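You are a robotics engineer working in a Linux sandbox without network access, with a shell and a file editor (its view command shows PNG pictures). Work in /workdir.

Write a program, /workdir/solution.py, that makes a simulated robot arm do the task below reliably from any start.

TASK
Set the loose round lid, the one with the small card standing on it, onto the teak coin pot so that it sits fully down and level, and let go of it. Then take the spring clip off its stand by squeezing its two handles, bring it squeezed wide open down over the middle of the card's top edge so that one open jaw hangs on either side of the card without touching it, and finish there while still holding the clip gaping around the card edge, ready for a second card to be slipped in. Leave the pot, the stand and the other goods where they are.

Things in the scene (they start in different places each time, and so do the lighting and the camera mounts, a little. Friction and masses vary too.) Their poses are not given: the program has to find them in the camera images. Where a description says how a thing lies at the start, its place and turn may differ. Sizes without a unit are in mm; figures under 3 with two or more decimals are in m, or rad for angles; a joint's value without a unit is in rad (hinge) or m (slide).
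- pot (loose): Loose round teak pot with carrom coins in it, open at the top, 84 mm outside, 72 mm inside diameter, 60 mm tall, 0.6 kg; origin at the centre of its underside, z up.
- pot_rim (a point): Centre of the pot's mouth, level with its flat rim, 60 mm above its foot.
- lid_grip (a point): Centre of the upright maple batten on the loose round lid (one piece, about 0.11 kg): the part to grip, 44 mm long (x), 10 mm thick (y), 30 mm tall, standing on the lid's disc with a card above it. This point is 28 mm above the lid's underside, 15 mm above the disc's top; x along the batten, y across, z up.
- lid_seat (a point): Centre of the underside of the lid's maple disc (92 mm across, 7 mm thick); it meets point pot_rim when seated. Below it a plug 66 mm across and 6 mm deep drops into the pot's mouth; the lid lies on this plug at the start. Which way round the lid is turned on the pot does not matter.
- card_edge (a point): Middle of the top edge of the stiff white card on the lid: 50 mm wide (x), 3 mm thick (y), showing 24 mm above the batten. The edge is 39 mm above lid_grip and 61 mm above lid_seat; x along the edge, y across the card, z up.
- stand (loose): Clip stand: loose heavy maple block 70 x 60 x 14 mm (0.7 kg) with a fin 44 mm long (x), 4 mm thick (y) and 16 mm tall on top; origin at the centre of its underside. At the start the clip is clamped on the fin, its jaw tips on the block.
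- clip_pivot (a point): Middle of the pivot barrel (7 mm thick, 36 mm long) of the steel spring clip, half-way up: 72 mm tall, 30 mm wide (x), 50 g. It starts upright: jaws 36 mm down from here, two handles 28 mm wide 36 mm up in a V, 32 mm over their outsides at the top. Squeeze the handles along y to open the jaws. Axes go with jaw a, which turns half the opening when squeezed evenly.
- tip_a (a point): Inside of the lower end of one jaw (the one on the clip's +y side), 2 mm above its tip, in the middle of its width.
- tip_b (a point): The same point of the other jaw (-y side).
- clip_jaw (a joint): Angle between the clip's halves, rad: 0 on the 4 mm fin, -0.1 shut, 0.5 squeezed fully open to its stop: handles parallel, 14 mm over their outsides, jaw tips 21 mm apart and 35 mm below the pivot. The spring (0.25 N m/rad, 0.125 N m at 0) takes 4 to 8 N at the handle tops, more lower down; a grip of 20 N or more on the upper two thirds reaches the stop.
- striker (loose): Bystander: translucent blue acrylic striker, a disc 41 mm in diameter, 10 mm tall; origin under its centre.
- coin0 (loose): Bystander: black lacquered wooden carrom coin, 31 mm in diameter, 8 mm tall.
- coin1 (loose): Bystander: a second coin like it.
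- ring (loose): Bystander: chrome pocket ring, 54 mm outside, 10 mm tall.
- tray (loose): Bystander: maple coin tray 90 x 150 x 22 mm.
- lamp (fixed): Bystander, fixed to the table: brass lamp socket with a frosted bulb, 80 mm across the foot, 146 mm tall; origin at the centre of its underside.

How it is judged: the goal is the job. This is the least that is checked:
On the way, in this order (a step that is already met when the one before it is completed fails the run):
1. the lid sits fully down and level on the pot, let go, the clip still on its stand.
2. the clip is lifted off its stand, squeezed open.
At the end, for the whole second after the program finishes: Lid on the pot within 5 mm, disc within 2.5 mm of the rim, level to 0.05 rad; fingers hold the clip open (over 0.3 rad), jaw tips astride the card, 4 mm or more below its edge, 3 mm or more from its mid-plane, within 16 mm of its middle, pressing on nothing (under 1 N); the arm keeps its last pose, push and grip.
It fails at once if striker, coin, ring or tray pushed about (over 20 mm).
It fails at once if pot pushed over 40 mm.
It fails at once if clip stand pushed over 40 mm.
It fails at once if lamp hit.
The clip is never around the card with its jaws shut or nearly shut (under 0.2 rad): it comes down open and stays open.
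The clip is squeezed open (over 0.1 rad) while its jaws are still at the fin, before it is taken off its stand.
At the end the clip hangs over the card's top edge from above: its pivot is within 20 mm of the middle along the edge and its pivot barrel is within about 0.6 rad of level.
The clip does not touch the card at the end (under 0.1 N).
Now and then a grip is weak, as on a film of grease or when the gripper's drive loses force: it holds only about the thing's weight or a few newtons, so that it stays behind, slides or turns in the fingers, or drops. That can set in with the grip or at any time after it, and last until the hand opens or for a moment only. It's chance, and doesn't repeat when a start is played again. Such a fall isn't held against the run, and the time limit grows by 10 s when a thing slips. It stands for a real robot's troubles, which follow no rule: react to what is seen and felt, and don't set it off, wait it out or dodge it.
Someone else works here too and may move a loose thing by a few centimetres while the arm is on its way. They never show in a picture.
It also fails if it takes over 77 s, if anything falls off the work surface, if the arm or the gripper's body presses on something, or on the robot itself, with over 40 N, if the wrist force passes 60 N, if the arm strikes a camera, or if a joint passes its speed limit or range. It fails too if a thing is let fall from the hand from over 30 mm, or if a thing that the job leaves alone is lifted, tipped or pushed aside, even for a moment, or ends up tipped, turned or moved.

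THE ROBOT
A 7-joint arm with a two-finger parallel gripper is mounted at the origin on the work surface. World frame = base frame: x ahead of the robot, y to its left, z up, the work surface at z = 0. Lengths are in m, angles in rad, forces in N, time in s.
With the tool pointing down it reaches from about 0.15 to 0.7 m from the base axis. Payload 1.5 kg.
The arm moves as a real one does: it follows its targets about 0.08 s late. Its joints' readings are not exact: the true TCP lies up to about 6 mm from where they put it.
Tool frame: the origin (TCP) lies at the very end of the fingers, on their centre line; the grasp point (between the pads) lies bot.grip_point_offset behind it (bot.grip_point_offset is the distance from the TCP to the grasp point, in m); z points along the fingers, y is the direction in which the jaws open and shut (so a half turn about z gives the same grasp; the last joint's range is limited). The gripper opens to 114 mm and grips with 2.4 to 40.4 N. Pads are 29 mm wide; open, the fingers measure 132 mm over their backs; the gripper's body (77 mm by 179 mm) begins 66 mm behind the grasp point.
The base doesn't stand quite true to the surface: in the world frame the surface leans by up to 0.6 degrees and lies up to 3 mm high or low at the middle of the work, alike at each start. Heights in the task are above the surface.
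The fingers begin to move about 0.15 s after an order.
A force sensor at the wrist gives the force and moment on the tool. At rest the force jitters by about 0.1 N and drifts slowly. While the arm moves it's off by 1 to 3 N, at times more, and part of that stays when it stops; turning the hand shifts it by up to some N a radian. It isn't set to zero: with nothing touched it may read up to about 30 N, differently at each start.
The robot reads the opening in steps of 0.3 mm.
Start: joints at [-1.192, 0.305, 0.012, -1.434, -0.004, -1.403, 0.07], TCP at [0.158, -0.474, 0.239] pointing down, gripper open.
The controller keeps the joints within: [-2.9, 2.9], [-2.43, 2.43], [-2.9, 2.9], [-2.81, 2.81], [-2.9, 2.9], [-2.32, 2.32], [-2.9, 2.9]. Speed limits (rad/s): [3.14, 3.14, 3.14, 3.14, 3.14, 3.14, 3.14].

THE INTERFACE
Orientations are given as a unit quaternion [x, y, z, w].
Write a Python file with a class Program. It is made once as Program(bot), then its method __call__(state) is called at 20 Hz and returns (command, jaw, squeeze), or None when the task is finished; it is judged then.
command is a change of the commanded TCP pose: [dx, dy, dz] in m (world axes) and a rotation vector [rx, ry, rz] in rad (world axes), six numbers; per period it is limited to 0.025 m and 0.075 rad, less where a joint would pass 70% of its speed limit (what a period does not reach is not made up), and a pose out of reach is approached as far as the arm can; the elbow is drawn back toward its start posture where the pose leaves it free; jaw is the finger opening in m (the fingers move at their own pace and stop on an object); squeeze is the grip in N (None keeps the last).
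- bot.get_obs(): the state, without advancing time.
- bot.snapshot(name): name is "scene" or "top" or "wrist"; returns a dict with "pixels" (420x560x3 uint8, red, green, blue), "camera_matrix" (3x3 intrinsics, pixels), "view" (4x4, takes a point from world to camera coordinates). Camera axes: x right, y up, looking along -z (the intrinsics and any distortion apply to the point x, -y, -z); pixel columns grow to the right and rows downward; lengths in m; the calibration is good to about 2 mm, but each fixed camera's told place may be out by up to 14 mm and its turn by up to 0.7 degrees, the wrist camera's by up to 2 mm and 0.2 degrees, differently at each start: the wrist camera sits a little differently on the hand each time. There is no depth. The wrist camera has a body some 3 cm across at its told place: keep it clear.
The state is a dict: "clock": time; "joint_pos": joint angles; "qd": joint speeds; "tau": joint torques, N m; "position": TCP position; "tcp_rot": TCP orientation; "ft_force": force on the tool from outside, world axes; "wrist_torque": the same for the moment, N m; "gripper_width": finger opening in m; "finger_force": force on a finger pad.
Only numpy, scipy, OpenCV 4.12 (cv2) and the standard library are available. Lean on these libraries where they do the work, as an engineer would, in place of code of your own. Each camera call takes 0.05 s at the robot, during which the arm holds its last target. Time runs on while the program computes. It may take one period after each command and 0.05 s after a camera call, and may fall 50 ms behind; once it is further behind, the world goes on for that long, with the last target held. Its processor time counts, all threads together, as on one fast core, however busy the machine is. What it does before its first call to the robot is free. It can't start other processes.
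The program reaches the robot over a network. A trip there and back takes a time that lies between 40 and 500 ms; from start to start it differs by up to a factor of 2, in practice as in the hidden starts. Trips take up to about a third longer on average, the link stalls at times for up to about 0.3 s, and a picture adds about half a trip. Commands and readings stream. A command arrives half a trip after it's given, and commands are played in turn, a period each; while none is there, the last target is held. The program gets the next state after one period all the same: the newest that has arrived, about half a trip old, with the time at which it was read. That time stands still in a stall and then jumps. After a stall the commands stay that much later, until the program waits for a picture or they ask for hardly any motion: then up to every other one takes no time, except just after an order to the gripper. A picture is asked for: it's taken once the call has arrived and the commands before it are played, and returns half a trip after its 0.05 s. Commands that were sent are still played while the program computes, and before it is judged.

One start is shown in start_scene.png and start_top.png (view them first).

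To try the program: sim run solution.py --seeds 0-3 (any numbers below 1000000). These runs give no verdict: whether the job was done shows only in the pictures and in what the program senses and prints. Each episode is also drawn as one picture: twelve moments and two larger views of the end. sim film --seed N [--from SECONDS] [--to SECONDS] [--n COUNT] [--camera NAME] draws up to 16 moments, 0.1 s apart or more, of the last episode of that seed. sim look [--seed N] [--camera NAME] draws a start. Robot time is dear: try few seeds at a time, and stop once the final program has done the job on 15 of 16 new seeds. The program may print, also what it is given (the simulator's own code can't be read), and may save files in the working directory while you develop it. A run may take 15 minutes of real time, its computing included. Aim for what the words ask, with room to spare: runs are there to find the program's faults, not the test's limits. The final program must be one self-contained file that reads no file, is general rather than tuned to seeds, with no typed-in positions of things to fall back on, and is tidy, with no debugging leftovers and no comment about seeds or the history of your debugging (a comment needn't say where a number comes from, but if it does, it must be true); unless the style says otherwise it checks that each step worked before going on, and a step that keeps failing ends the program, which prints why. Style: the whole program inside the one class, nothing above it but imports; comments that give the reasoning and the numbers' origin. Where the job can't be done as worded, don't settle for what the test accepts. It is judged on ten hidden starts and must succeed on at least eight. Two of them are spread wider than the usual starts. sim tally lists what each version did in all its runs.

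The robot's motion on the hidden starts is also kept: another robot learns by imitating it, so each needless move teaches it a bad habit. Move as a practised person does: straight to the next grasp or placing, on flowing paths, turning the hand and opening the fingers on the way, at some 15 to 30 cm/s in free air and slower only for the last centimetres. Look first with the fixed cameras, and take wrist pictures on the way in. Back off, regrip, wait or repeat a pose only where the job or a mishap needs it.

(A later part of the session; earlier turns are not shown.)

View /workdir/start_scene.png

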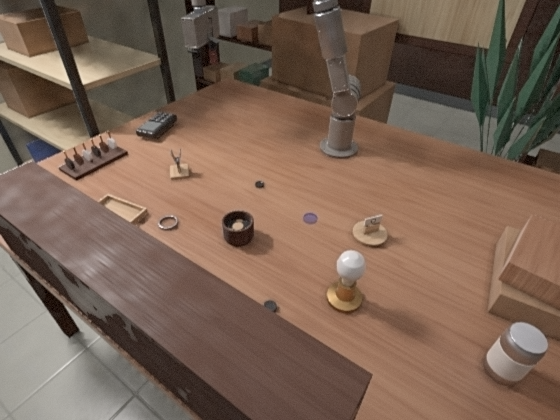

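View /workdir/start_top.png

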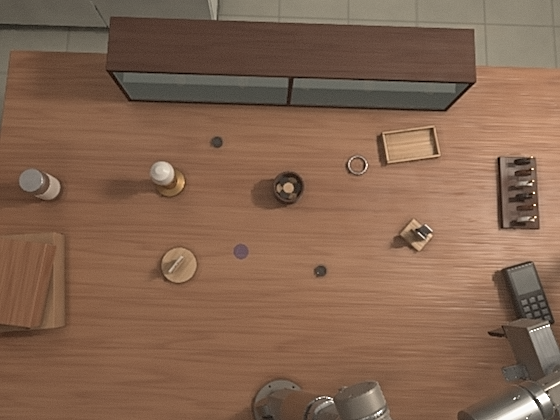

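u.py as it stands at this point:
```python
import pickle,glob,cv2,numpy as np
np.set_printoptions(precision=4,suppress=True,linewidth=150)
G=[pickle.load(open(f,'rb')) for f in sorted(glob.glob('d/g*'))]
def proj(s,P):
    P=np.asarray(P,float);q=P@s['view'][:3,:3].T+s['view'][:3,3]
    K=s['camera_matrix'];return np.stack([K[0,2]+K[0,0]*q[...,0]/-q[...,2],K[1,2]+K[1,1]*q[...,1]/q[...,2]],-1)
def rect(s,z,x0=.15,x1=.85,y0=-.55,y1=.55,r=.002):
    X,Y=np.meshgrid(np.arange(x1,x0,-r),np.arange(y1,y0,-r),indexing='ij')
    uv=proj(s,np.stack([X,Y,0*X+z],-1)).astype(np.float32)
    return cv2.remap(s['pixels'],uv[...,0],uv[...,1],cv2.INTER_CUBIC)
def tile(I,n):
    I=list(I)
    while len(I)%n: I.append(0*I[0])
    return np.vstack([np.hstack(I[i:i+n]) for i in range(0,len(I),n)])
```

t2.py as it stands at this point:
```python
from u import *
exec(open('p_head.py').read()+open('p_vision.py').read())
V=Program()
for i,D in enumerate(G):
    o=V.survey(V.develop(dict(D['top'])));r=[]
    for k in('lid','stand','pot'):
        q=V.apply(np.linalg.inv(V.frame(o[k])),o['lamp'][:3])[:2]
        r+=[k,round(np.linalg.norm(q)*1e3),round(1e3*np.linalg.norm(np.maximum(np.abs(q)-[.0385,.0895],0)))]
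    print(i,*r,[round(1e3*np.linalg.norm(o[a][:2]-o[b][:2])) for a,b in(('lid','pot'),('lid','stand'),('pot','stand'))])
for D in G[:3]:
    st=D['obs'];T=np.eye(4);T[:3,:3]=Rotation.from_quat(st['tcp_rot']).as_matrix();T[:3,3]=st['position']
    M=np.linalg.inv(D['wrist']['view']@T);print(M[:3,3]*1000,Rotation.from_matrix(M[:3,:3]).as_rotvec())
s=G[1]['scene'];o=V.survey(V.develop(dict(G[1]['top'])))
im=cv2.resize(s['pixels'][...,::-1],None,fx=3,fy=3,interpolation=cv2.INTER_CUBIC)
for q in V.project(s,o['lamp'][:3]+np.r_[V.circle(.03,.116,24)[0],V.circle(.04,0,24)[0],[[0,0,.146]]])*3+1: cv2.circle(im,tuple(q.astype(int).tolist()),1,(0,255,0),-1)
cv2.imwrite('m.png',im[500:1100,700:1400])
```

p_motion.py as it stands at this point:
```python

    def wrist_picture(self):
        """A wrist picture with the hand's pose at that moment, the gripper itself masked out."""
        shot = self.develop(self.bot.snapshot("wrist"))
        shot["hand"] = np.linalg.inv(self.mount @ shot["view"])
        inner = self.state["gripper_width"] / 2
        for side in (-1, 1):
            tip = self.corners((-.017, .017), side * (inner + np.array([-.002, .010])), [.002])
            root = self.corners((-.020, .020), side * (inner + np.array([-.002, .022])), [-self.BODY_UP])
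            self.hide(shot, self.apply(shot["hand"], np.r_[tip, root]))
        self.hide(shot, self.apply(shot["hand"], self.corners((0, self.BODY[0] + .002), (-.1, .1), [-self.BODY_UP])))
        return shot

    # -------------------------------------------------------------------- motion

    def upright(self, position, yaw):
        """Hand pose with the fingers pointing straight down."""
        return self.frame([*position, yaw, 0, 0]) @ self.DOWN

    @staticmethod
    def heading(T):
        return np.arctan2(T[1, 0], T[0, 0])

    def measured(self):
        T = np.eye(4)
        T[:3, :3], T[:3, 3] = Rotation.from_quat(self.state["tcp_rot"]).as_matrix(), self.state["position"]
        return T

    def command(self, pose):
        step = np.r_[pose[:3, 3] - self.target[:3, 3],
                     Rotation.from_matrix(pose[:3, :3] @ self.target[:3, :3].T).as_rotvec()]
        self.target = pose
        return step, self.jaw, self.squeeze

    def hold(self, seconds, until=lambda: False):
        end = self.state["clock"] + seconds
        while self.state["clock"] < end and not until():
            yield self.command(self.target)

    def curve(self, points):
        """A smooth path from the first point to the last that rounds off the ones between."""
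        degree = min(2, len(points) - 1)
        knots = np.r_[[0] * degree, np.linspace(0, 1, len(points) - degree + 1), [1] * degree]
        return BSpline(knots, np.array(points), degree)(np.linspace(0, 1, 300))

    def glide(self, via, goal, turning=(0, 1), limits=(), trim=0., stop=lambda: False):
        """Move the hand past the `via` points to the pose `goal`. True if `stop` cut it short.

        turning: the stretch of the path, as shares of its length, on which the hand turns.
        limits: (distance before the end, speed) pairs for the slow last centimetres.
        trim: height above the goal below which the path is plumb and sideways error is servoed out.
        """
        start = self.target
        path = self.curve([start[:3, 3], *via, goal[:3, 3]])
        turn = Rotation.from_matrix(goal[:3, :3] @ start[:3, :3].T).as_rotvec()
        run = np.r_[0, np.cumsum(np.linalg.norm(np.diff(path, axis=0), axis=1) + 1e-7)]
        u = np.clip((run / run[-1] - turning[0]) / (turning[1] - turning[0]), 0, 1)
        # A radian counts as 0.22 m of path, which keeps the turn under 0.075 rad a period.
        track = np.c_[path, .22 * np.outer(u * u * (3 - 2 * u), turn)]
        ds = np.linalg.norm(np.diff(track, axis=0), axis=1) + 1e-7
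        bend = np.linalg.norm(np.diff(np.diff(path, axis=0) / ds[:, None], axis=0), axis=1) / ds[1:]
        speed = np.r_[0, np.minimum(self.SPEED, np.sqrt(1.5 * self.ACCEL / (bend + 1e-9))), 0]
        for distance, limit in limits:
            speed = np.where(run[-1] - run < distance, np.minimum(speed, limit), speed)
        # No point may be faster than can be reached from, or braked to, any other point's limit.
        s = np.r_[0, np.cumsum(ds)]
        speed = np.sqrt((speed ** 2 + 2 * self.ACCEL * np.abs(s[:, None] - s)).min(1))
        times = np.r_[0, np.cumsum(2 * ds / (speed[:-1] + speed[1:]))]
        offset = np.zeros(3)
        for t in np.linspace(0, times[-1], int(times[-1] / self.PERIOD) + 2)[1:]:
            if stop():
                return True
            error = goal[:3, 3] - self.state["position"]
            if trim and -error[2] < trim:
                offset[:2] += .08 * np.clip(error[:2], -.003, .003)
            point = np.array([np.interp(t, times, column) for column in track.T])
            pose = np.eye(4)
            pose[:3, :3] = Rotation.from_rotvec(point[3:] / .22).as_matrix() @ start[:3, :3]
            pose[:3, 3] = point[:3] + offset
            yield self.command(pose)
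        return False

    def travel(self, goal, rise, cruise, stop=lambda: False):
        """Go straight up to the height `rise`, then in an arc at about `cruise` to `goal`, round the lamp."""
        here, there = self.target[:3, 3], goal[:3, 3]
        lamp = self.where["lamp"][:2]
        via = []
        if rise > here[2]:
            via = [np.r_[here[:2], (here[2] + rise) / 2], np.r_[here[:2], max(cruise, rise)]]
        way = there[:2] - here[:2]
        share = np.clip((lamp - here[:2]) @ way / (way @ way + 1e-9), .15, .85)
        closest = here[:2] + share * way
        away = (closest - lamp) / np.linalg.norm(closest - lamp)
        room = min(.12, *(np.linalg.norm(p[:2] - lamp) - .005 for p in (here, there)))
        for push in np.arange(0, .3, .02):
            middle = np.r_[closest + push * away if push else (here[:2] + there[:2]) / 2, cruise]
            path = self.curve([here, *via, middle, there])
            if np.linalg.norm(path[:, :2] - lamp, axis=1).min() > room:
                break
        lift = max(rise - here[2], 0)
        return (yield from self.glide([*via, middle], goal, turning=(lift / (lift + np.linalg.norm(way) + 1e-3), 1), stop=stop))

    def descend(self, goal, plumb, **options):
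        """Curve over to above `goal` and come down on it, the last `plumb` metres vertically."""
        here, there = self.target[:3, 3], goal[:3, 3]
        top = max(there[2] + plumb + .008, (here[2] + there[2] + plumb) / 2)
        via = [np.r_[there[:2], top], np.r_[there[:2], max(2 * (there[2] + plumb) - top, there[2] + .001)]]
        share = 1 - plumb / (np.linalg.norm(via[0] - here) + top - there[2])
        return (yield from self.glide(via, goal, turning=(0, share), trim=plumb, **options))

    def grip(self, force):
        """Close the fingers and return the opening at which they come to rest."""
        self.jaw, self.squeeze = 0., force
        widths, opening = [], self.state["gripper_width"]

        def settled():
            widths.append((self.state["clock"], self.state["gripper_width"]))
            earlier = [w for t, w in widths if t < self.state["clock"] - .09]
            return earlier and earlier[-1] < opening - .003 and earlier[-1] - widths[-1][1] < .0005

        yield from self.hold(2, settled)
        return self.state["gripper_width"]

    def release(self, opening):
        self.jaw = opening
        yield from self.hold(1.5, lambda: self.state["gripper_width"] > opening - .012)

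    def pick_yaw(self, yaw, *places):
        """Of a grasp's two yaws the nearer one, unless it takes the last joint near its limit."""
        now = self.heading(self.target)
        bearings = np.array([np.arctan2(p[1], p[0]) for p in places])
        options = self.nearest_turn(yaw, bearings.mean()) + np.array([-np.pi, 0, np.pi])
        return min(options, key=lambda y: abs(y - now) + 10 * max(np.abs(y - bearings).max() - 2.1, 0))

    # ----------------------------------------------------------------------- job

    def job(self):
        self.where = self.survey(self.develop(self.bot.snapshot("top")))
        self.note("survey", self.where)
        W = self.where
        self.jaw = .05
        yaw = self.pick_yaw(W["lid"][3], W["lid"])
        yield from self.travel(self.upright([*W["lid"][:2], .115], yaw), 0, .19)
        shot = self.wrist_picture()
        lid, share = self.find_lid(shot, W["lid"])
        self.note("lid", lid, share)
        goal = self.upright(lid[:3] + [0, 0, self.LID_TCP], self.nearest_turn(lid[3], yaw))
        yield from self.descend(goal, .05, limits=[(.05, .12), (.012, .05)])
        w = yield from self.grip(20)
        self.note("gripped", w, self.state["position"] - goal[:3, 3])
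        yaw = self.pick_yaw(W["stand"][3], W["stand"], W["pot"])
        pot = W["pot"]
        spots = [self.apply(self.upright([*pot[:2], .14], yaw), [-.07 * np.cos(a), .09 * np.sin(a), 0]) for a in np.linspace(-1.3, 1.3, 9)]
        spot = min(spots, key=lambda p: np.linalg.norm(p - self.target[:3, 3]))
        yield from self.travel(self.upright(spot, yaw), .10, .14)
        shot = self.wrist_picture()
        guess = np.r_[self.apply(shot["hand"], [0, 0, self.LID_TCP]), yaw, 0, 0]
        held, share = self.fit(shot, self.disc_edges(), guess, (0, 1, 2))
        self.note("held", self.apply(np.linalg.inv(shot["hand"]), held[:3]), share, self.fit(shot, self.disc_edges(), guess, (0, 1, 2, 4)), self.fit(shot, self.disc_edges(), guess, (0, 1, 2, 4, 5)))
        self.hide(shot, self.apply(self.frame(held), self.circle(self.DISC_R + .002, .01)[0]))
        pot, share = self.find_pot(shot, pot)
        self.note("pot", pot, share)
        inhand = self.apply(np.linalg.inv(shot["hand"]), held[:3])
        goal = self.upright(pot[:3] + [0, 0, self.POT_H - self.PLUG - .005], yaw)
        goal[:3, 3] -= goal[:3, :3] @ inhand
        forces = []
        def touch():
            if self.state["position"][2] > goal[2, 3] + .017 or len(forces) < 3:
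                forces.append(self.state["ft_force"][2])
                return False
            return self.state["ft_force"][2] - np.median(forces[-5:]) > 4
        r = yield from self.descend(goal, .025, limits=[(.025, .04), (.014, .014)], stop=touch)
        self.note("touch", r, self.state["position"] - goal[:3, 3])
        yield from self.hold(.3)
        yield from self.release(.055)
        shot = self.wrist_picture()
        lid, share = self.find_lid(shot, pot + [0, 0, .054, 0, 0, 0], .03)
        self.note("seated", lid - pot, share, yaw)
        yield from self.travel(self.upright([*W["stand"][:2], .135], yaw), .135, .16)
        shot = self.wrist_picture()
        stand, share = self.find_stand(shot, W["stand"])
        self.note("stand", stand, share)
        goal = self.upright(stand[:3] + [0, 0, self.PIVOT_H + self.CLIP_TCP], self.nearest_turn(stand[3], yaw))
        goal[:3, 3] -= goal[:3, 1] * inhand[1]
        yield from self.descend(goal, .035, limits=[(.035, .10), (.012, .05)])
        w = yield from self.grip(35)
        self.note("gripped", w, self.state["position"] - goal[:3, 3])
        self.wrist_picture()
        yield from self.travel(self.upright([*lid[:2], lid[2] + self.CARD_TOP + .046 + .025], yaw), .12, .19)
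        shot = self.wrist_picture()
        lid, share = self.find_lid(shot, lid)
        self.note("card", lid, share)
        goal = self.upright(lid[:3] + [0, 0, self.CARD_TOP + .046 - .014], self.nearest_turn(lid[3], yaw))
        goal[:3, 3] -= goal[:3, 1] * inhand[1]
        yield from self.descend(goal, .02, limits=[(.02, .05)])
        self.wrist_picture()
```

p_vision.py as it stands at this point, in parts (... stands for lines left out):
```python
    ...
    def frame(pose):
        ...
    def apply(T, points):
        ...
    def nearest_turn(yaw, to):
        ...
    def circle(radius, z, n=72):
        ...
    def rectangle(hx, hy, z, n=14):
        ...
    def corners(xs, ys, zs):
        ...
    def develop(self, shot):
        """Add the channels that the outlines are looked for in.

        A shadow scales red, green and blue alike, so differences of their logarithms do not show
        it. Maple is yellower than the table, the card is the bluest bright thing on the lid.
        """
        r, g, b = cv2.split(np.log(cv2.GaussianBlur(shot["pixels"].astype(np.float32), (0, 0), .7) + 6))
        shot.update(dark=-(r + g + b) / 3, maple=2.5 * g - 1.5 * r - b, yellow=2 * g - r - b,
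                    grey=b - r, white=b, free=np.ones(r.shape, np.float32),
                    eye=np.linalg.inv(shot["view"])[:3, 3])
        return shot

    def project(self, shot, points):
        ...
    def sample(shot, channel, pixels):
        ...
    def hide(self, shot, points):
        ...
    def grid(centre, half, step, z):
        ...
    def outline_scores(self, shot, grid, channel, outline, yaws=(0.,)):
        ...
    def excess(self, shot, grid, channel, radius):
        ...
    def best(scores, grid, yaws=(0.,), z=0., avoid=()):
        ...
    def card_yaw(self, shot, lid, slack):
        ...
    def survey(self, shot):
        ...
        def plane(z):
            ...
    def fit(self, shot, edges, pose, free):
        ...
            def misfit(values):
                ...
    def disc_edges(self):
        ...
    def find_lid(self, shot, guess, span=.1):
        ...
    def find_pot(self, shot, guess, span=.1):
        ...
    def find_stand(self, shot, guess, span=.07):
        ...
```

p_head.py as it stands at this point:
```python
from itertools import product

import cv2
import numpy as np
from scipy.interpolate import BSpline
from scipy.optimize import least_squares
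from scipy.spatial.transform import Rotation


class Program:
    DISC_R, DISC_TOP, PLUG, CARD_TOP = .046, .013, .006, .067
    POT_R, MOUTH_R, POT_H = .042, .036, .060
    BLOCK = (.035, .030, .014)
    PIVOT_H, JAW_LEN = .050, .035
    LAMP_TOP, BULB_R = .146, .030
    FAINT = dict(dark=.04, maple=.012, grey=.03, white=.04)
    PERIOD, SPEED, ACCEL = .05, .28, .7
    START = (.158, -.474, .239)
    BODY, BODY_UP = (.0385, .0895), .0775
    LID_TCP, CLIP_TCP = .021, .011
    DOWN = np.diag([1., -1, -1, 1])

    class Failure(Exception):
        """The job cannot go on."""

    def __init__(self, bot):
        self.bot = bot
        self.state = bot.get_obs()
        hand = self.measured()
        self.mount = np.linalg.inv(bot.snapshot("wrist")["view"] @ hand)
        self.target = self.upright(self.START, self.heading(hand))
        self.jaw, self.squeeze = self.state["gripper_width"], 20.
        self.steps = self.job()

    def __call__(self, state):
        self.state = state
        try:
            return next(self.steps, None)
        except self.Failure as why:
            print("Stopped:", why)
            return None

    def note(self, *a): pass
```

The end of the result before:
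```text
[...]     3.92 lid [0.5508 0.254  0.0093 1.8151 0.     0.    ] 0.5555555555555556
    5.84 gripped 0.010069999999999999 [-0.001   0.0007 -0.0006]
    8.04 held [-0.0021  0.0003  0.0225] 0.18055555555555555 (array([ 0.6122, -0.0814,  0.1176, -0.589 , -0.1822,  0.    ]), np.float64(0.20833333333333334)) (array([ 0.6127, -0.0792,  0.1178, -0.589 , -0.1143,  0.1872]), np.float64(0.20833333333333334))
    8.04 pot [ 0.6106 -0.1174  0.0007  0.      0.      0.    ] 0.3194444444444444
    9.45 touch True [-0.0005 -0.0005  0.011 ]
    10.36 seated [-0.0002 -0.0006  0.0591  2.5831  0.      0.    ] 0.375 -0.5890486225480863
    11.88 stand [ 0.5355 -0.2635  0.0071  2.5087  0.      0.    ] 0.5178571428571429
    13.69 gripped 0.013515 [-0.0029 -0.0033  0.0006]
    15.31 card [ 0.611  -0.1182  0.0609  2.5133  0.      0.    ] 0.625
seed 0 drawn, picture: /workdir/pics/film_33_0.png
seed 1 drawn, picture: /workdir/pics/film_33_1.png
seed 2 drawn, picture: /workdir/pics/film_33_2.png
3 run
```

```bash
cd /workdir; cat > show.py <<'E'
from u import *
import sys
T=[]
for f in sys.argv[1:]:
    l,P,N=pickle.load(open(f,'rb'));A=[p[1]['pixels'][...,::-1] for p in P[1:] if p[0]=='wrist']
    while len(A)%4: A.append(0*A[0])
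    T+=A
m=tile(T,4);cv2.imwrite('m.png',cv2.resize(m,None,fx=.8,fy=.8,interpolation=cv2.INTER_AREA))
E
python3 show.py d/r*
```

View /workdir/m.png

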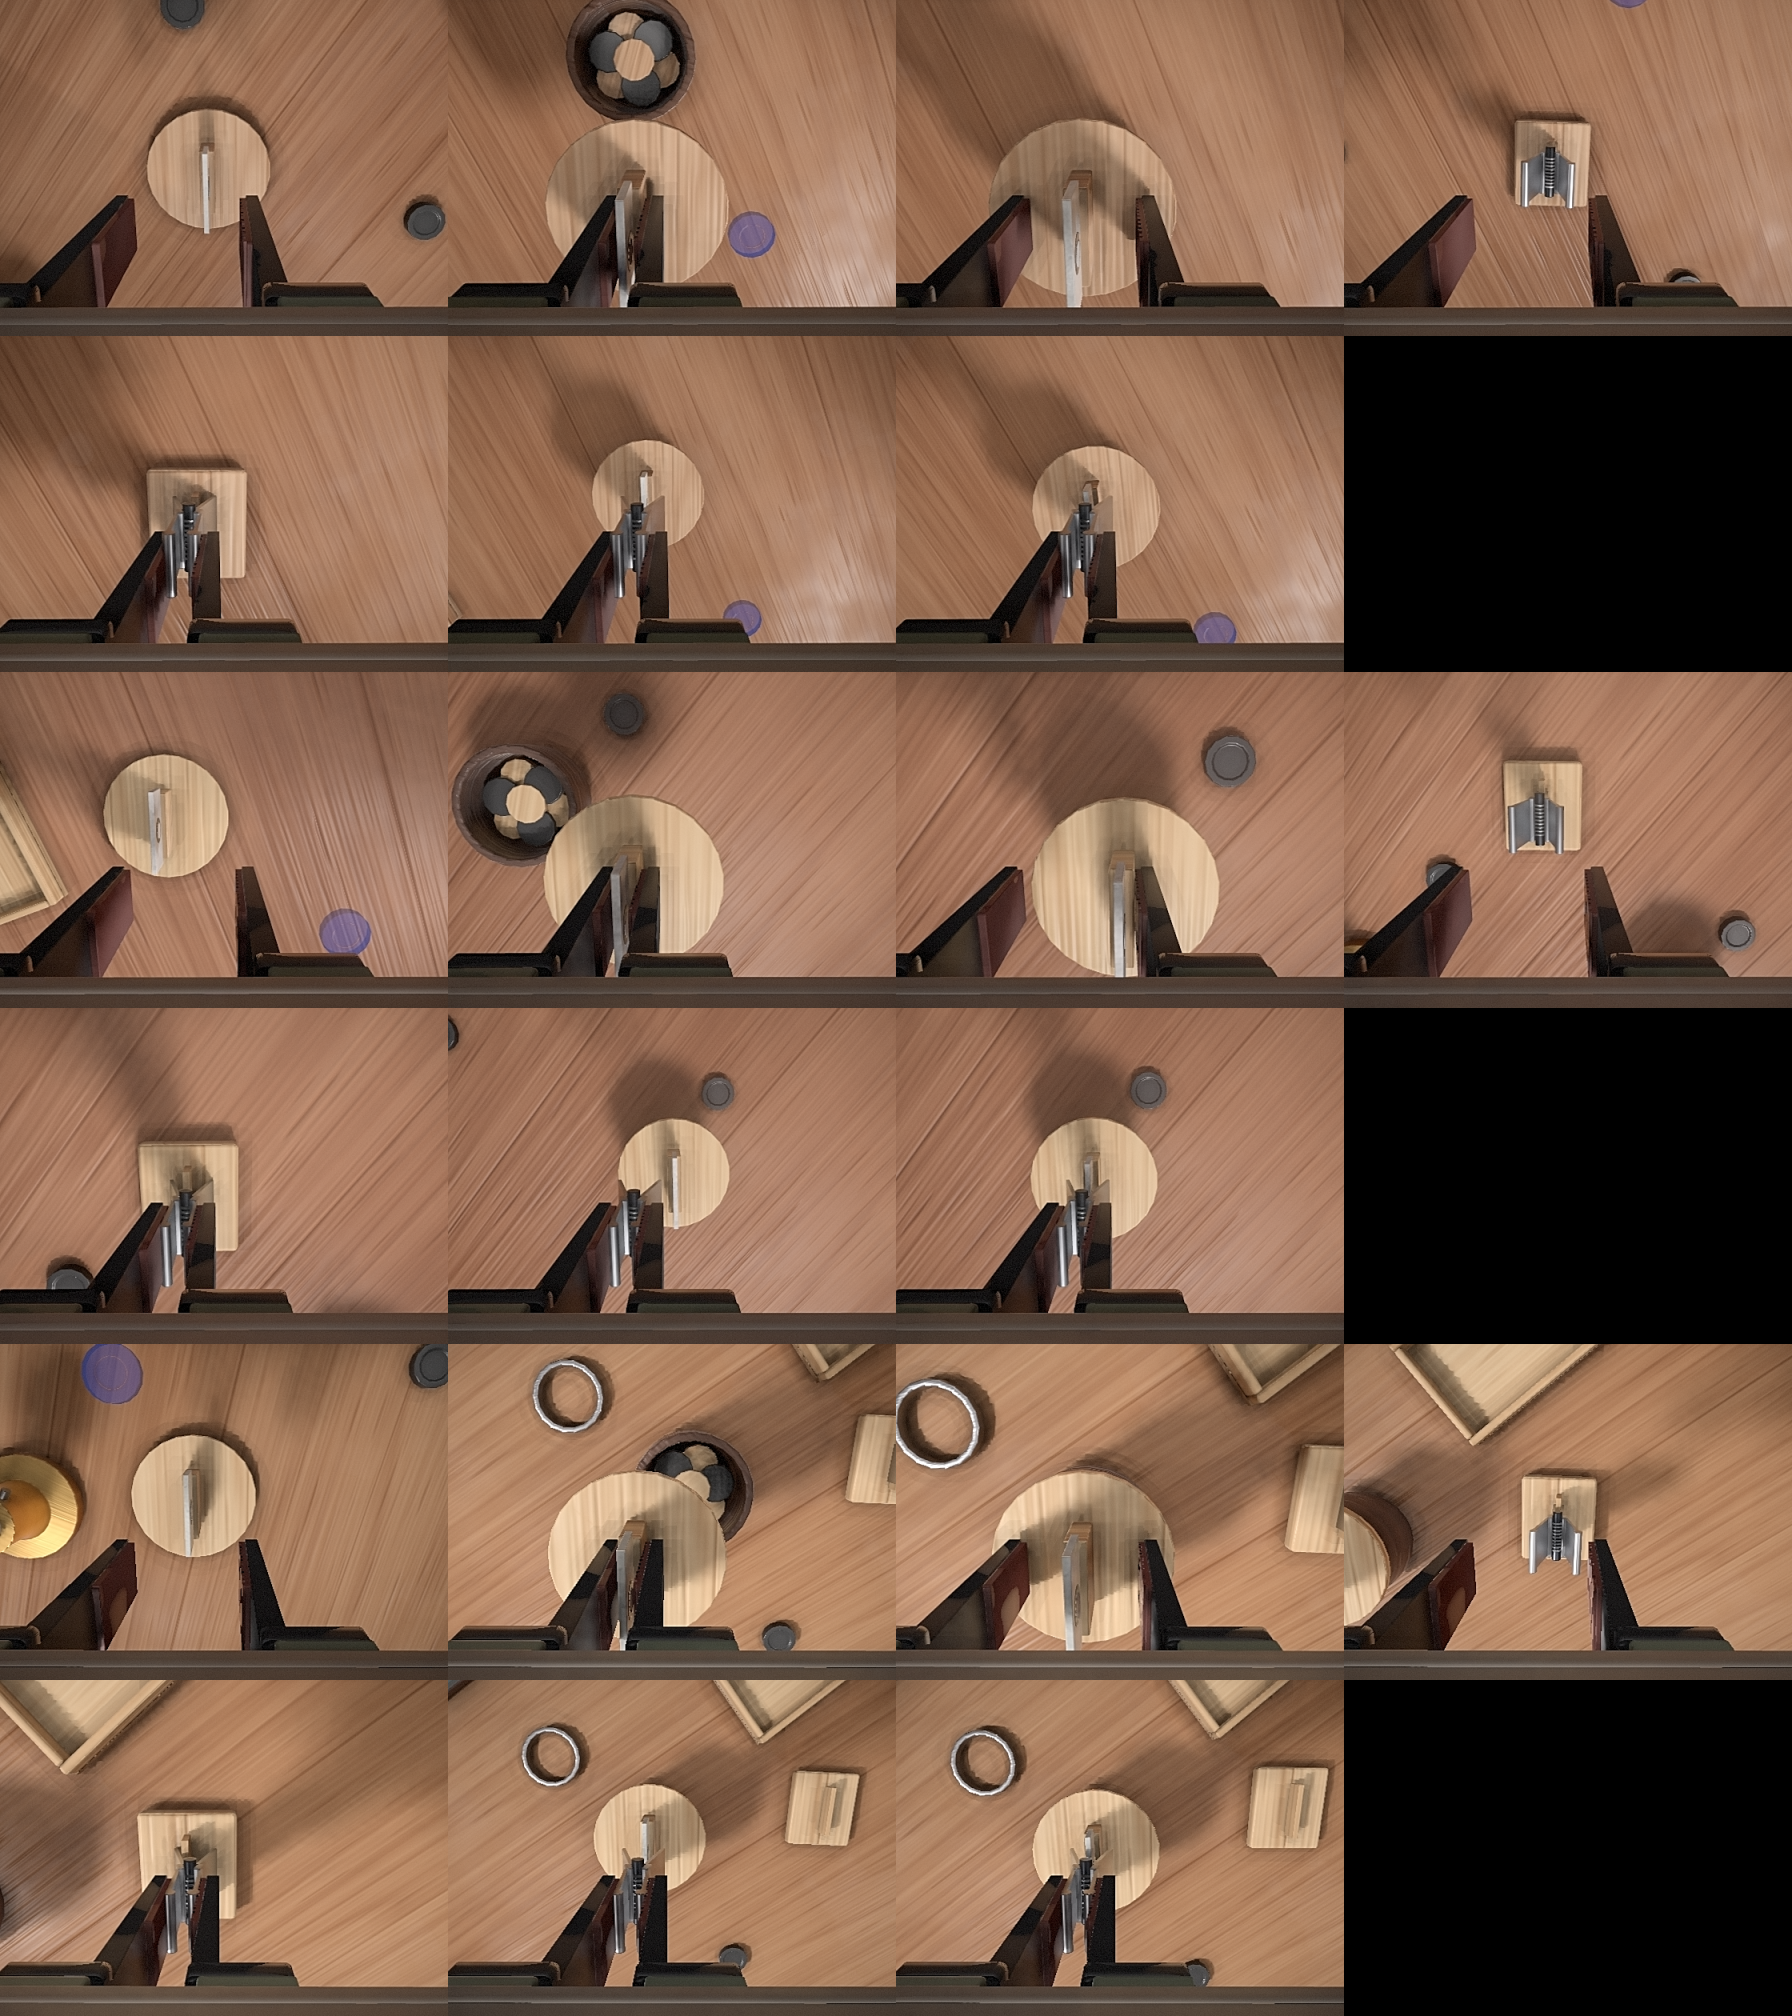

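```bash
cd /workdir; cat > t3.py <<'E'
from u import *
exec(open('p_head.py').read()+open('p_vision.py').read()+open('p_motion.py').read())
class B:
    def __init__(s,st,sh): s.st=st;s.sh=sh
    def get_obs(s): return s.st
    def snapshot(s,n): return dict(s.sh)
def load(f):
    l,P,N=pickle.load(open(f,'rb'));V=Program(B(l[0][0],P[0][1]));return V,l,P,N
def pic(V,p):
    V.bot=B(p[2],p[1]);V.state=p[2];return V.wrist_picture()
def draw(V,s,M,z=2,box=None):
    im=s['pixels'][...,::-1].copy();im[s['free']==0]=im[s['free']==0]*.6+[60,0,0]
    x0,y0,w,h=box or (0,0,560,420)
    M2=np.array([[z,0,-z*x0],[0,z,-z*y0]],float);im=cv2.warpAffine(im,M2,(int(w*z),int(h*z)),flags=cv2.INTER_CUBIC)
    for q in (V.project(s,M)-[x0,y0])*z: cv2.circle(im,tuple(np.round(q).astype(int).tolist()),1,(0,255,0),-1)
    return im
if __name__=='__main__':
  T=[]
  for f in sorted(glob.glob('d/r*')):
    V,l,P,N=load(f);s=pic(V,P[3]);n={a[0]:a for t,a in N}
    M=np.r_[V.apply(V.frame(n['pot'][1]),np.r_[V.circle(.042,.06)[0],V.circle(.036,.06)[0],V.circle(.042,0)[0]]),V.apply(s['hand'],V.circle(.046,-.013)[0]+n['held'][1])]
    T.append(draw(V,s,M,2.2,(0,0,400,390)))
  A=[]
  for D in G:
    s=V.develop(dict(D['top']));o=V.survey(s);c=V.project(s,o['pot'][:3]+[0,0,.06])
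    A.append(draw(V,s,o['pot'][:3]+V.circle(.042,.06,16)[0],2.2,(c[0]-40,c[1]-32.5,80,65)))
  a=tile(A,5);T.append(cv2.resize(a,T[0].shape[1::-1]))
  cv2.imwrite('m.png',tile(T,2))
E
python3 t3.py; python3 -c "
from u import *
l,P,N=pickle.load(open(sorted(glob.glob('d/r*'))[0],'rb'))
for st,T,j in l:
  if 8.2<st['clock']<11.2: print(round(st['clock'],2),st['position']*1e3,T[:3,3]*1e3,st['ft_force']-l[0][0]['ft_force'],st['wrist_torque']-l[0][0]['wrist_torque'],st['finger_force'])
"
```

View /workdir/m.png

```text
8.22 [ 443.8297 -223.5199  141.0922] [ 442.4496 -235.9926  140.    ] [-0.7513 -1.1422 -0.6478] [0.0165 0.0011 0.0199] 19.918878078460693
8.27 [ 441.6859 -229.4046  141.0853] [ 441.7878 -237.8284  140.    ] [ 0.8535 -0.2355 -1.4301] [ 0.1298 -0.0661  0.0137] 19.91887539625168
8.32 [ 439.8458 -234.7374  141.1503] [ 441.4934 -238.7222  139.7446] [ 0.0208 -1.5062 -0.9635] [ 0.0412 -0.0189  0.0141] 19.918633103370667
8.51 [ 440.0565 -239.0349  140.3007] [ 440.7556 -240.9619  139.098 ] [ 0.5436  0.194  -1.3584] [ 0.137  -0.0822  0.013 ] 19.918537437915802
8.56 [ 440.6363 -238.4918  140.0372] [ 439.4715 -244.8597  137.9488] [ 0.8305 -0.2533 -1.1126] [ 0.1553 -0.0846  0.0128] 19.91875559091568
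8.61 [ 441.1811 -237.9026  139.7503] [ 437.6752 -250.3124  136.2854] [ 0.4919 -0.871  -1.5524] [ 0.1405 -0.0802  0.0136] 19.91867423057556
8.66 [ 441.9115 -237.0071  139.1762] [ 435.3764 -257.2905  134.0499] [ 1.0648  0.2756 -1.4662] [ 0.2934 -0.1287  0.0097] 19.918686747550964
8.71 [ 441.4117 -239.5187  138.1368] [ 432.584  -265.767   131.1418] [ 1.0572 -0.1899 -0.3512] [ 0.226  -0.1039  0.0131] 19.918693900108337
8.76 [ 439.662  -245.0288  136.8351] [ 429.3171 -275.684   127.3953] [ 2.1666  0.6169 -0.8317] [ 0.1773 -0.0967  0.0169] 19.91863578557968
8.81 [ 437.4469 -251.7     134.9367] [ 425.7248 -286.5883  122.6665] [ 1.1823  0.4603 -1.5338] [ 0.2037 -0.0956  0.0095] 19.918753802776337
8.86 [ 434.8209 -259.7286  132.3963] [ 422.5887 -296.108   117.6977] [ 0.2606  0.2755 -2.2794] [ 0.1958 -0.1062  0.0128] 19.9187108874321
8.91 [ 431.6896 -269.1906  129.1756] [ 420.077  -303.7323  112.6596] [ 0.6775 -0.5558 -0.5552] [ 0.2013 -0.1064  0.0134] 19.91872787475586
8.96 [ 428.2245 -279.8116  125.108 ] [ 418.2326 -309.331   107.6037] [ 0.5787 -1.2165 -1.0432] [ 0.1646 -0.1077  0.0143] 19.9183452129364
9.01 [ 424.3787 -290.5594  120.3888] [ 417.1006 -312.7674  102.754 ] [ 0.89   -0.628  -0.0549] [ 0.1106 -0.0739  0.0084] 19.91849184036255
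9.06 [ 420.4785 -300.4993  115.3222] [ 416.631  -314.1928   98.6766] [-0.2817 -1.075  -0.7998] [ 0.1309 -0.0885  0.003 ] 19.918396174907684
9.11 [ 416.3095 -309.7515  110.4967] [ 416.5603 -314.4076   96.0254] [-1.5632 -2.1675 -1.3815] [-0.0019  0.0605  0.0141] 19.91953343153
9.16 [ 415.2937 -315.2905  106.3064] [ 416.5603 -314.4076   94.0508] [-0.0695 -1.579  -1.0192] [0.0082 0.0433 0.0245] 19.918954074382782
9.21 [ 416.9783 -317.1873  102.2852] [ 416.5603 -314.4076   92.0762] [ 0.5802 -2.0313 -1.8753] [ 0.0638 -0.1542  0.0116] 19.918266534805298
9.26 [ 417.0782 -316.9586   98.6994] [ 416.5603 -314.4076   90.1017] [ 0.784  -0.3648 -1.2498] [ 0.1632 -0.0882  0.0125] 19.918746650218964
9.31 [ 417.1578 -316.3445   95.8754] [ 416.5125 -314.2527   88.1272] [ 0.6427 -0.8849 -1.6531] [ 0.1521 -0.0849  0.0155] 19.918874502182007
9.36 [ 417.4881 -315.7334   93.6625] [ 416.4382 -314.1466   86.1582] [ 0.944   0.1081 -1.2878] [ 0.1473 -0.0996  0.0227] 19.91867244243622
9.41 [ 417.7309 -315.0321   91.5942] [ 416.3446 -314.0966   85.0466] [ 0.2415 -0.4431 -0.477 ] [ 0.1322 -0.0736  0.015 ] 19.918724298477173
9.46 [ 418.0277 -314.1495   89.5157] [ 416.2272 -314.1173   84.3556] [ 0.5696 -0.7132 -0.8363] [ 0.133  -0.0798  0.0111] 19.91862952709198
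9.51 [ 418.3603 -313.096    87.4565] [ 416.0832 -314.2222   83.6645] [ 0.4818 -0.3144 -1.5815] [ 0.129  -0.0779  0.0128] 19.918637573719025
9.56 [ 418.5389 -312.2327   85.6851] [ 415.9249 -314.3962   82.9735] [ 1.4226  0.351  -1.5081] [ 0.2067 -0.1322  0.0062] 19.918561577796936
9.61 [ 417.8005 -312.7434   84.6035] [ 415.8257 -314.5293   82.2825] [ 1.257  -0.5451 -0.7032] [ 0.1486 -0.0809  0.0119] 19.91875469684601
9.66 [ 417.1792 -313.4119   83.8691] [ 415.7762 -314.609    81.5915] [ 0.8254 -1.0131 -0.9687] [ 0.1288 -0.072   0.0104] 19.91858571767807
9.71 [ 416.7726 -313.8452   83.1647] [ 415.7592 -314.654    80.9005] [ 0.6213 -0.4482 -1.4381] [ 0.1317 -0.0802  0.0112] 19.91879314184189
9.76 [ 416.3992 -314.2346   82.4495] [ 415.7721 -314.6678   80.2095] [ 0.8227 -0.6155 -1.0673] [ 0.1461 -0.0917  0.0107] 19.918581247329712
9.81 [ 416.0793 -314.5886   81.7307] [ 415.8105 -314.6534   79.5186] [ 0.5791 -0.6708 -1.0654] [ 0.135  -0.0829  0.0098] 19.918570518493652
9.86 [ 415.8494 -314.8392   81.0061] [ 415.8674 -314.6188   78.8276] [ 0.257  -0.4342 -1.1577] [ 0.1404 -0.0821  0.0168] 19.918660819530487
9.91 [ 415.7045 -314.9964   80.2767] [ 415.9359 -314.5717   78.1367] [ 0.4885 -0.3483 -1.1405] [ 0.1396 -0.0848  0.0107] 19.918590188026428
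9.96 [ 415.6243 -315.0924   79.5536] [ 416.0107 -314.5169   77.4458] [ 0.5538 -0.5564 -1.0647] [ 0.1357 -0.0807  0.0136] 19.918687641620636
10.01 [ 415.5938 -315.1345   78.8351] [ 416.0881 -314.4588   76.7549] [ 0.4002 -0.3021 -1.3001] [ 0.1283 -0.0795  0.0063] 19.9184650182724
10.06 [ 415.6034 -315.1343   78.1205] [ 416.1646 -314.4007   76.0641] [ 0.9909  0.2473 -0.9902] [ 0.1463 -0.083   0.0112] 19.918647408485413
10.11 [ 415.6401 -315.1049   77.414 ] [ 416.2382 -314.3449   75.3733] [ 0.5664 -0.2229 -0.7154] [ 0.1505 -0.0882  0.0163] 19.93666648864746
10.16 [ 415.6467 -315.2002   77.3089] [ 416.3113 -314.2815   74.6825] [0.4227 0.3338 1.7681] [ 0.2123 -0.1204  0.0154] 19.919560253620148
10.21 [ 415.7035 -315.3839   77.2153] [ 416.3113 -314.2815   74.6825] [0.0657 0.004  3.5584] [ 0.2404 -0.1464  0.0265] 19.917764961719513
10.26 [ 415.6426 -315.3528   77.1007] [ 416.3113 -314.2815   74.6825] [-0.1646 -0.1649  5.9847] [ 0.2769 -0.1978  0.0441] 19.928834438323975
10.31 [ 415.6095 -315.3491   76.9817] [ 416.3113 -314.2815   74.6825] [-0.4148 -0.2535  8.1689] [ 0.3751 -0.1551  0.0475] 19.945033192634583
10.36 [ 415.6013 -315.363    76.9115] [ 416.3113 -314.2815   74.6825] [-0.6475  0.0454  9.8526] [ 0.471  -0.1204  0.0647] 19.956883192062378
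10.41 [ 415.5996 -315.3724   76.868 ] [ 416.3113 -314.2815   74.6825] [-1.1641  0.5573 10.7253] [ 0.5274 -0.1096  0.0689] 19.966877102851868
10.46 [ 415.5995 -315.3773   76.8238] [ 416.3113 -314.2815   74.6825] [-1.0878  0.6191 11.7076] [ 0.5814 -0.0896  0.0703] 19.977423548698425
10.51 [ 415.6011 -315.3824   76.779 ] [ 416.3113 -314.2815   74.6825] [-1.2073  0.9612 12.5184] [ 0.6254 -0.0787  0.0818] 19.989396035671234
10.56 [ 415.596  -315.4269   76.7249] [ 416.3113 -314.2815   74.6825] [-1.4461  0.9506 12.9778] [ 0.6372 -0.0362  0.063 ] 19.99776005744934
10.61 [ 415.4822 -315.4714   76.6086] [ 416.3113 -314.2815   74.6825] [-1.6226  0.9308 13.0936] [ 0.6359 -0.0538  0.0641] 20.031894743442535
10.66 [ 415.4755 -315.4741   76.576 ] [ 416.3113 -314.2815   74.6825] [-1.3646  1.0487 14.4873] [ 0.674  -0.0205  0.0634] 20.0462007522583
10.71 [ 415.3847 -315.5018   76.5143] [ 416.3113 -314.2815   74.6825] [-2.0356  1.4315 15.2076] [0.6588 0.0322 0.0511] 20.063883662223816
10.76 [ 416.3802 -316.0892   74.5559] [ 416.3113 -314.2815   74.6825] [-0.3425 -1.4206 -0.148 ] [ 0.1141 -0.0157  0.018 ] 0.08478604489937425
10.81 [ 415.9252 -315.4353   73.8044] [ 416.3113 -314.2815   74.6825] [-0.0004 -1.0241  0.3065] [ 0.1318 -0.0593  0.0151] 0.0
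10.86 [ 414.744  -314.0936   73.3078] [ 416.3113 -314.2815   74.6825] [ 0.266  -0.4888 -0.3878] [ 0.1575 -0.0645  0.0098] 0.0
10.91 [ 414.6024 -313.4848   73.0724] [ 416.3113 -314.2815   74.6825] [0.7951 0.0893 0.2181] [ 0.181  -0.0609  0.0136] 0.0
10.96 [ 415.2044 -314.1214   72.883 ] [ 416.3113 -314.2815   74.6825] [ 0.9579 -0.2945 -0.6053] [ 0.1404 -0.0688  0.0127] 0.0
11.01 [ 416.4085 -315.059    72.831 ] [ 416.3113 -314.2815   74.6825] [ 0.8758 -0.5978 -0.1762] [ 0.1277 -0.0946  0.0096] 0.0
11.06 [ 416.3365 -314.9616   72.7514] [ 416.3113 -314.2815   75.555 ] [ 0.8744 -0.3792  0.0164] [ 0.147  -0.0666  0.0136] 0.0
```

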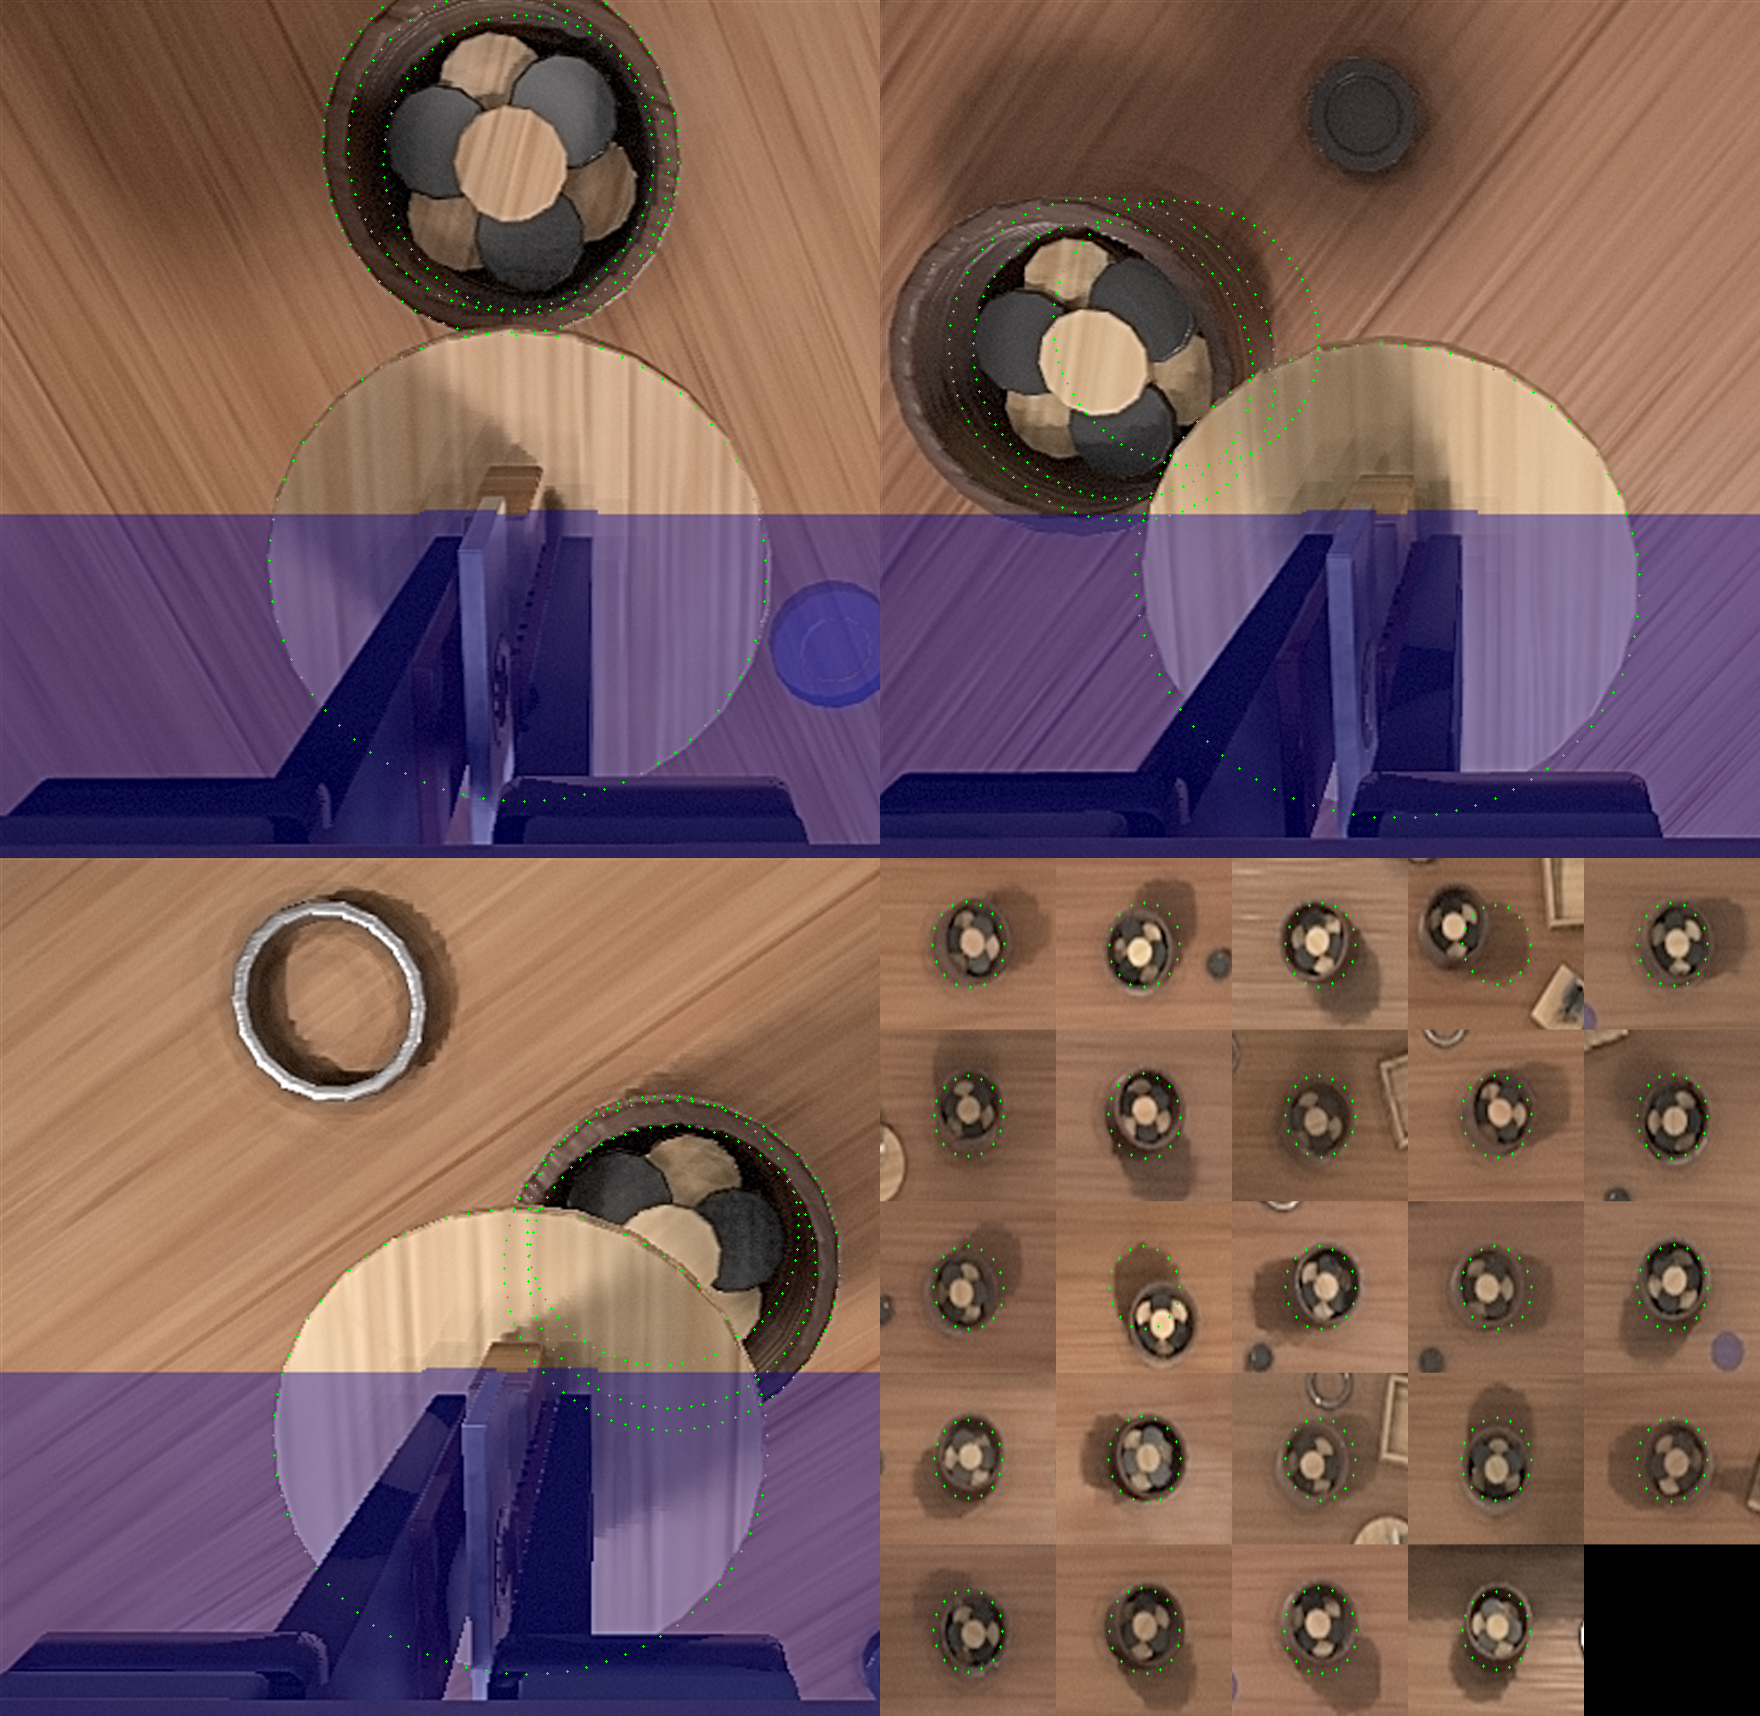

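```bash
cd /workdir; python3 - <<'E'
s=open('p_motion.py').read()
a=s.index("        self.hide(shot, self.apply(shot[\"hand\"], self.corners((0, self.BODY")
b=s.index("\n",a)
s=s[:a]+'        shot["free"][350:] = 0                                    # the palm fills the rows below'+s[b:]
open('p_motion.py','w').write(s)
s=open('p_vision.py').read()
s=s.replace("shot.update(dark=-(r + g + b) / 3,","shot.update(dark=-(r + g + b) / 3, light=r,")
open('p_vision.py','w').write(s)
s=open('p_head.py').read().replace("dict(dark=.04,","dict(dark=.04, light=.06,");open('p_head.py','w').write(s)
E
cat > t4.py <<'E'
from t3 import *
V=load(sorted(glob.glob('d/r*'))[0])[0]
for f in sorted(glob.glob('d/s*')):
    l,P=pickle.load(open(f,'rb'))
    for k,o,s,st in P[3:6]:
        s=V.develop(s);p,q=V.find_pot(s,np.r_[o[k][0],0,0,0,0])
        near=V.grid(p,(.04,.04),.001,p[2]+.045);c=V.best(V.outline_scores(s,near,'light',V.circle(.0155,0)),near,z=p[2])
        c,q2=V.fit(s,[(*V.circle(.0155,.045,36),'light',0)],c,(0,1,2))
        e=s['eye'];C=c[:3]+[0,0,.045]
        print(p[:3]*1e3,round(q,2),(c-p)[:3]*1e3,round(q2,2),[((e+(C-e)*(p[2]+h-e[2])/(C[2]-e[2])-p[:3])[:2]*1e3).round(1) for h in(.04,.045,.05)])
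for f in sorted(glob.glob('d/r*')):
    V,l,P,N=load(f);s=pic(V,P[3]);g=np.r_[V.apply(s['hand'],[0,0,.021]),V.heading(s['hand']),0,0]
    for fr in((0,1,2),(0,1,2,4),(0,1,2,4,5)):
        p,q=V.fit(s,V.disc_edges(),g,fr);print(V.apply(np.linalg.inv(s['hand']),p[:3])*1e3,p[4:],q)
    s=pic(V,P[4]);g=np.r_[V.apply(s['hand'],[0,0,.021]),V.heading(s['hand']),0,0];g=V.find_lid(s,g)[0];g[3]=V.nearest_turn(g[3],V.heading(s['hand']))
    for fr in((0,1,2),(0,1,2,4,5)):
        p,q=V.fit(s,V.disc_edges(),g,fr);print('  seated',p[:3]*1e3,p[4:],q)
E
python3 t4.py
```

```text
[ 579.8861 -257.8623    4.7624] 0.65 [ -3.8004   5.1894 -34.1903] 1.0 [array([ 0.4, -0.1]), array([ 1.1, -1. ]), array([ 1.9, -1.9])]
[ 579.825  -258.1096    5.3312] 0.67 [ -4.5176   5.2315 -30.4431] 1.0 [array([ 0.5, -0.1]), array([ 1.5, -1.2]), array([ 2.5, -2.2])]
[ 579.8569 -258.1345    5.4701] 0.6 [ -4.4623   5.3429 -30.0112] 1.0 [array([ 0.4, -0.1]), array([ 1.4, -1.2]), array([ 2.4, -2.3])]
[ 481.0695 -211.5058   -0.1568] 0.72 [ -3.3405   3.4359 -33.4829] 1.0 [array([0.2, 0.3]), array([ 0.8, -0.2]), array([ 1.4, -0.8])]
[ 480.8064 -211.5465   -0.2906] 0.69 [ -3.3402   3.1127 -28.7209] 1.0 [array([0.2, 0.3]), array([ 1. , -0.3]), array([ 1.7, -0.9])]
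[ 480.9471 -211.6205    0.1554] 0.71 [ -3.5055   3.255  -28.5547] 1.0 [array([0.1, 0.3]), array([ 0.9, -0.4]), array([ 1.6, -1. ])]
[ 459.8948 -338.6015    1.0286] 0.7 [ -1.8025   4.4724 -31.1808] 0.97 [array([0.7, 0.2]), array([ 1.2, -0.6]), array([ 1.6, -1.4])]
[ 459.8884 -338.4205    0.5178] 0.64 [ -2.3301   4.3878 -26.9735] 1.0 [array([0.5, 0.1]), array([ 1.1, -0.9]), array([ 1.7, -1.9])]
[ 459.9356 -338.4582    0.6608] 0.64 [ -2.2451   4.6188 -26.8372] 1.0 [array([0.4, 0.2]), array([ 1.1, -0.9]), array([ 1.7, -1.9])]
[ 401.6869 -352.3705   -0.5406] 0.72 [ -3.3143   3.2543 -31.8271] 1.0 [array([0.3, 0.1]), array([ 1. , -0.4]), array([ 1.6, -1. ])]
[ 401.5487 -352.4058    0.0383] 0.69 [ -3.4738   3.2591 -28.3694] 1.0 [array([0.3, 0.1]), array([ 1.1, -0.6]), array([ 1.9, -1.2])]
[ 401.5418 -352.4072    0.0632] 0.67 [ -3.4915   3.5401 -28.4544] 1.0 [array([0.3, 0.1]), array([ 1.2, -0.6]), array([ 2. , -1.3])]
[ 1.4733  0.4424 20.5825] [0. 0.] 0.5277777777777778
[ 1.8635  0.6365 20.3562] [-0.0434  0.    ] 0.5694444444444444
[ 1.8809  0.6222 20.3418] [-0.0451  0.0023] 0.5694444444444444
  seated [ 415.0617 -316.8648   55.9626] [0. 0.] 0.4027777777777778
  seated [ 413.7134 -317.1531   59.3202] [-0.0423 -0.1063] 0.4444444444444444
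[-0.7208 -1.6837 22.166 ] [0. 0.] 0.4583333333333333
[ 0.5555 -1.5923 21.166 ] [-0.0957  0.    ] 0.5694444444444444
[ 0.6812 -1.3409 21.3098] [-0.0999 -0.0309] 0.6111111111111112
  seated [403.4446 168.0691  58.0884] [0. 0.] 0.5
  seated [403.2758 168.3213  57.4588] [0.0267 0.0105] 0.5277777777777778
[-2.2161  0.096  23.5487] [0. 0.] 0.4166666666666667
[-2.2756  0.1237 23.3729] [0.0059 0.    ] 0.4166666666666667
[-2.1086  0.0757 23.6308] [0.0033 0.0235] 0.4583333333333333
  seated [ 610.4552 -118.0896   60.0479] [0. 0.] 0.4166666666666667
  seated [ 610.2605 -117.4499   60.2779] [0.0539 0.0576] 0.4305555555555556
```

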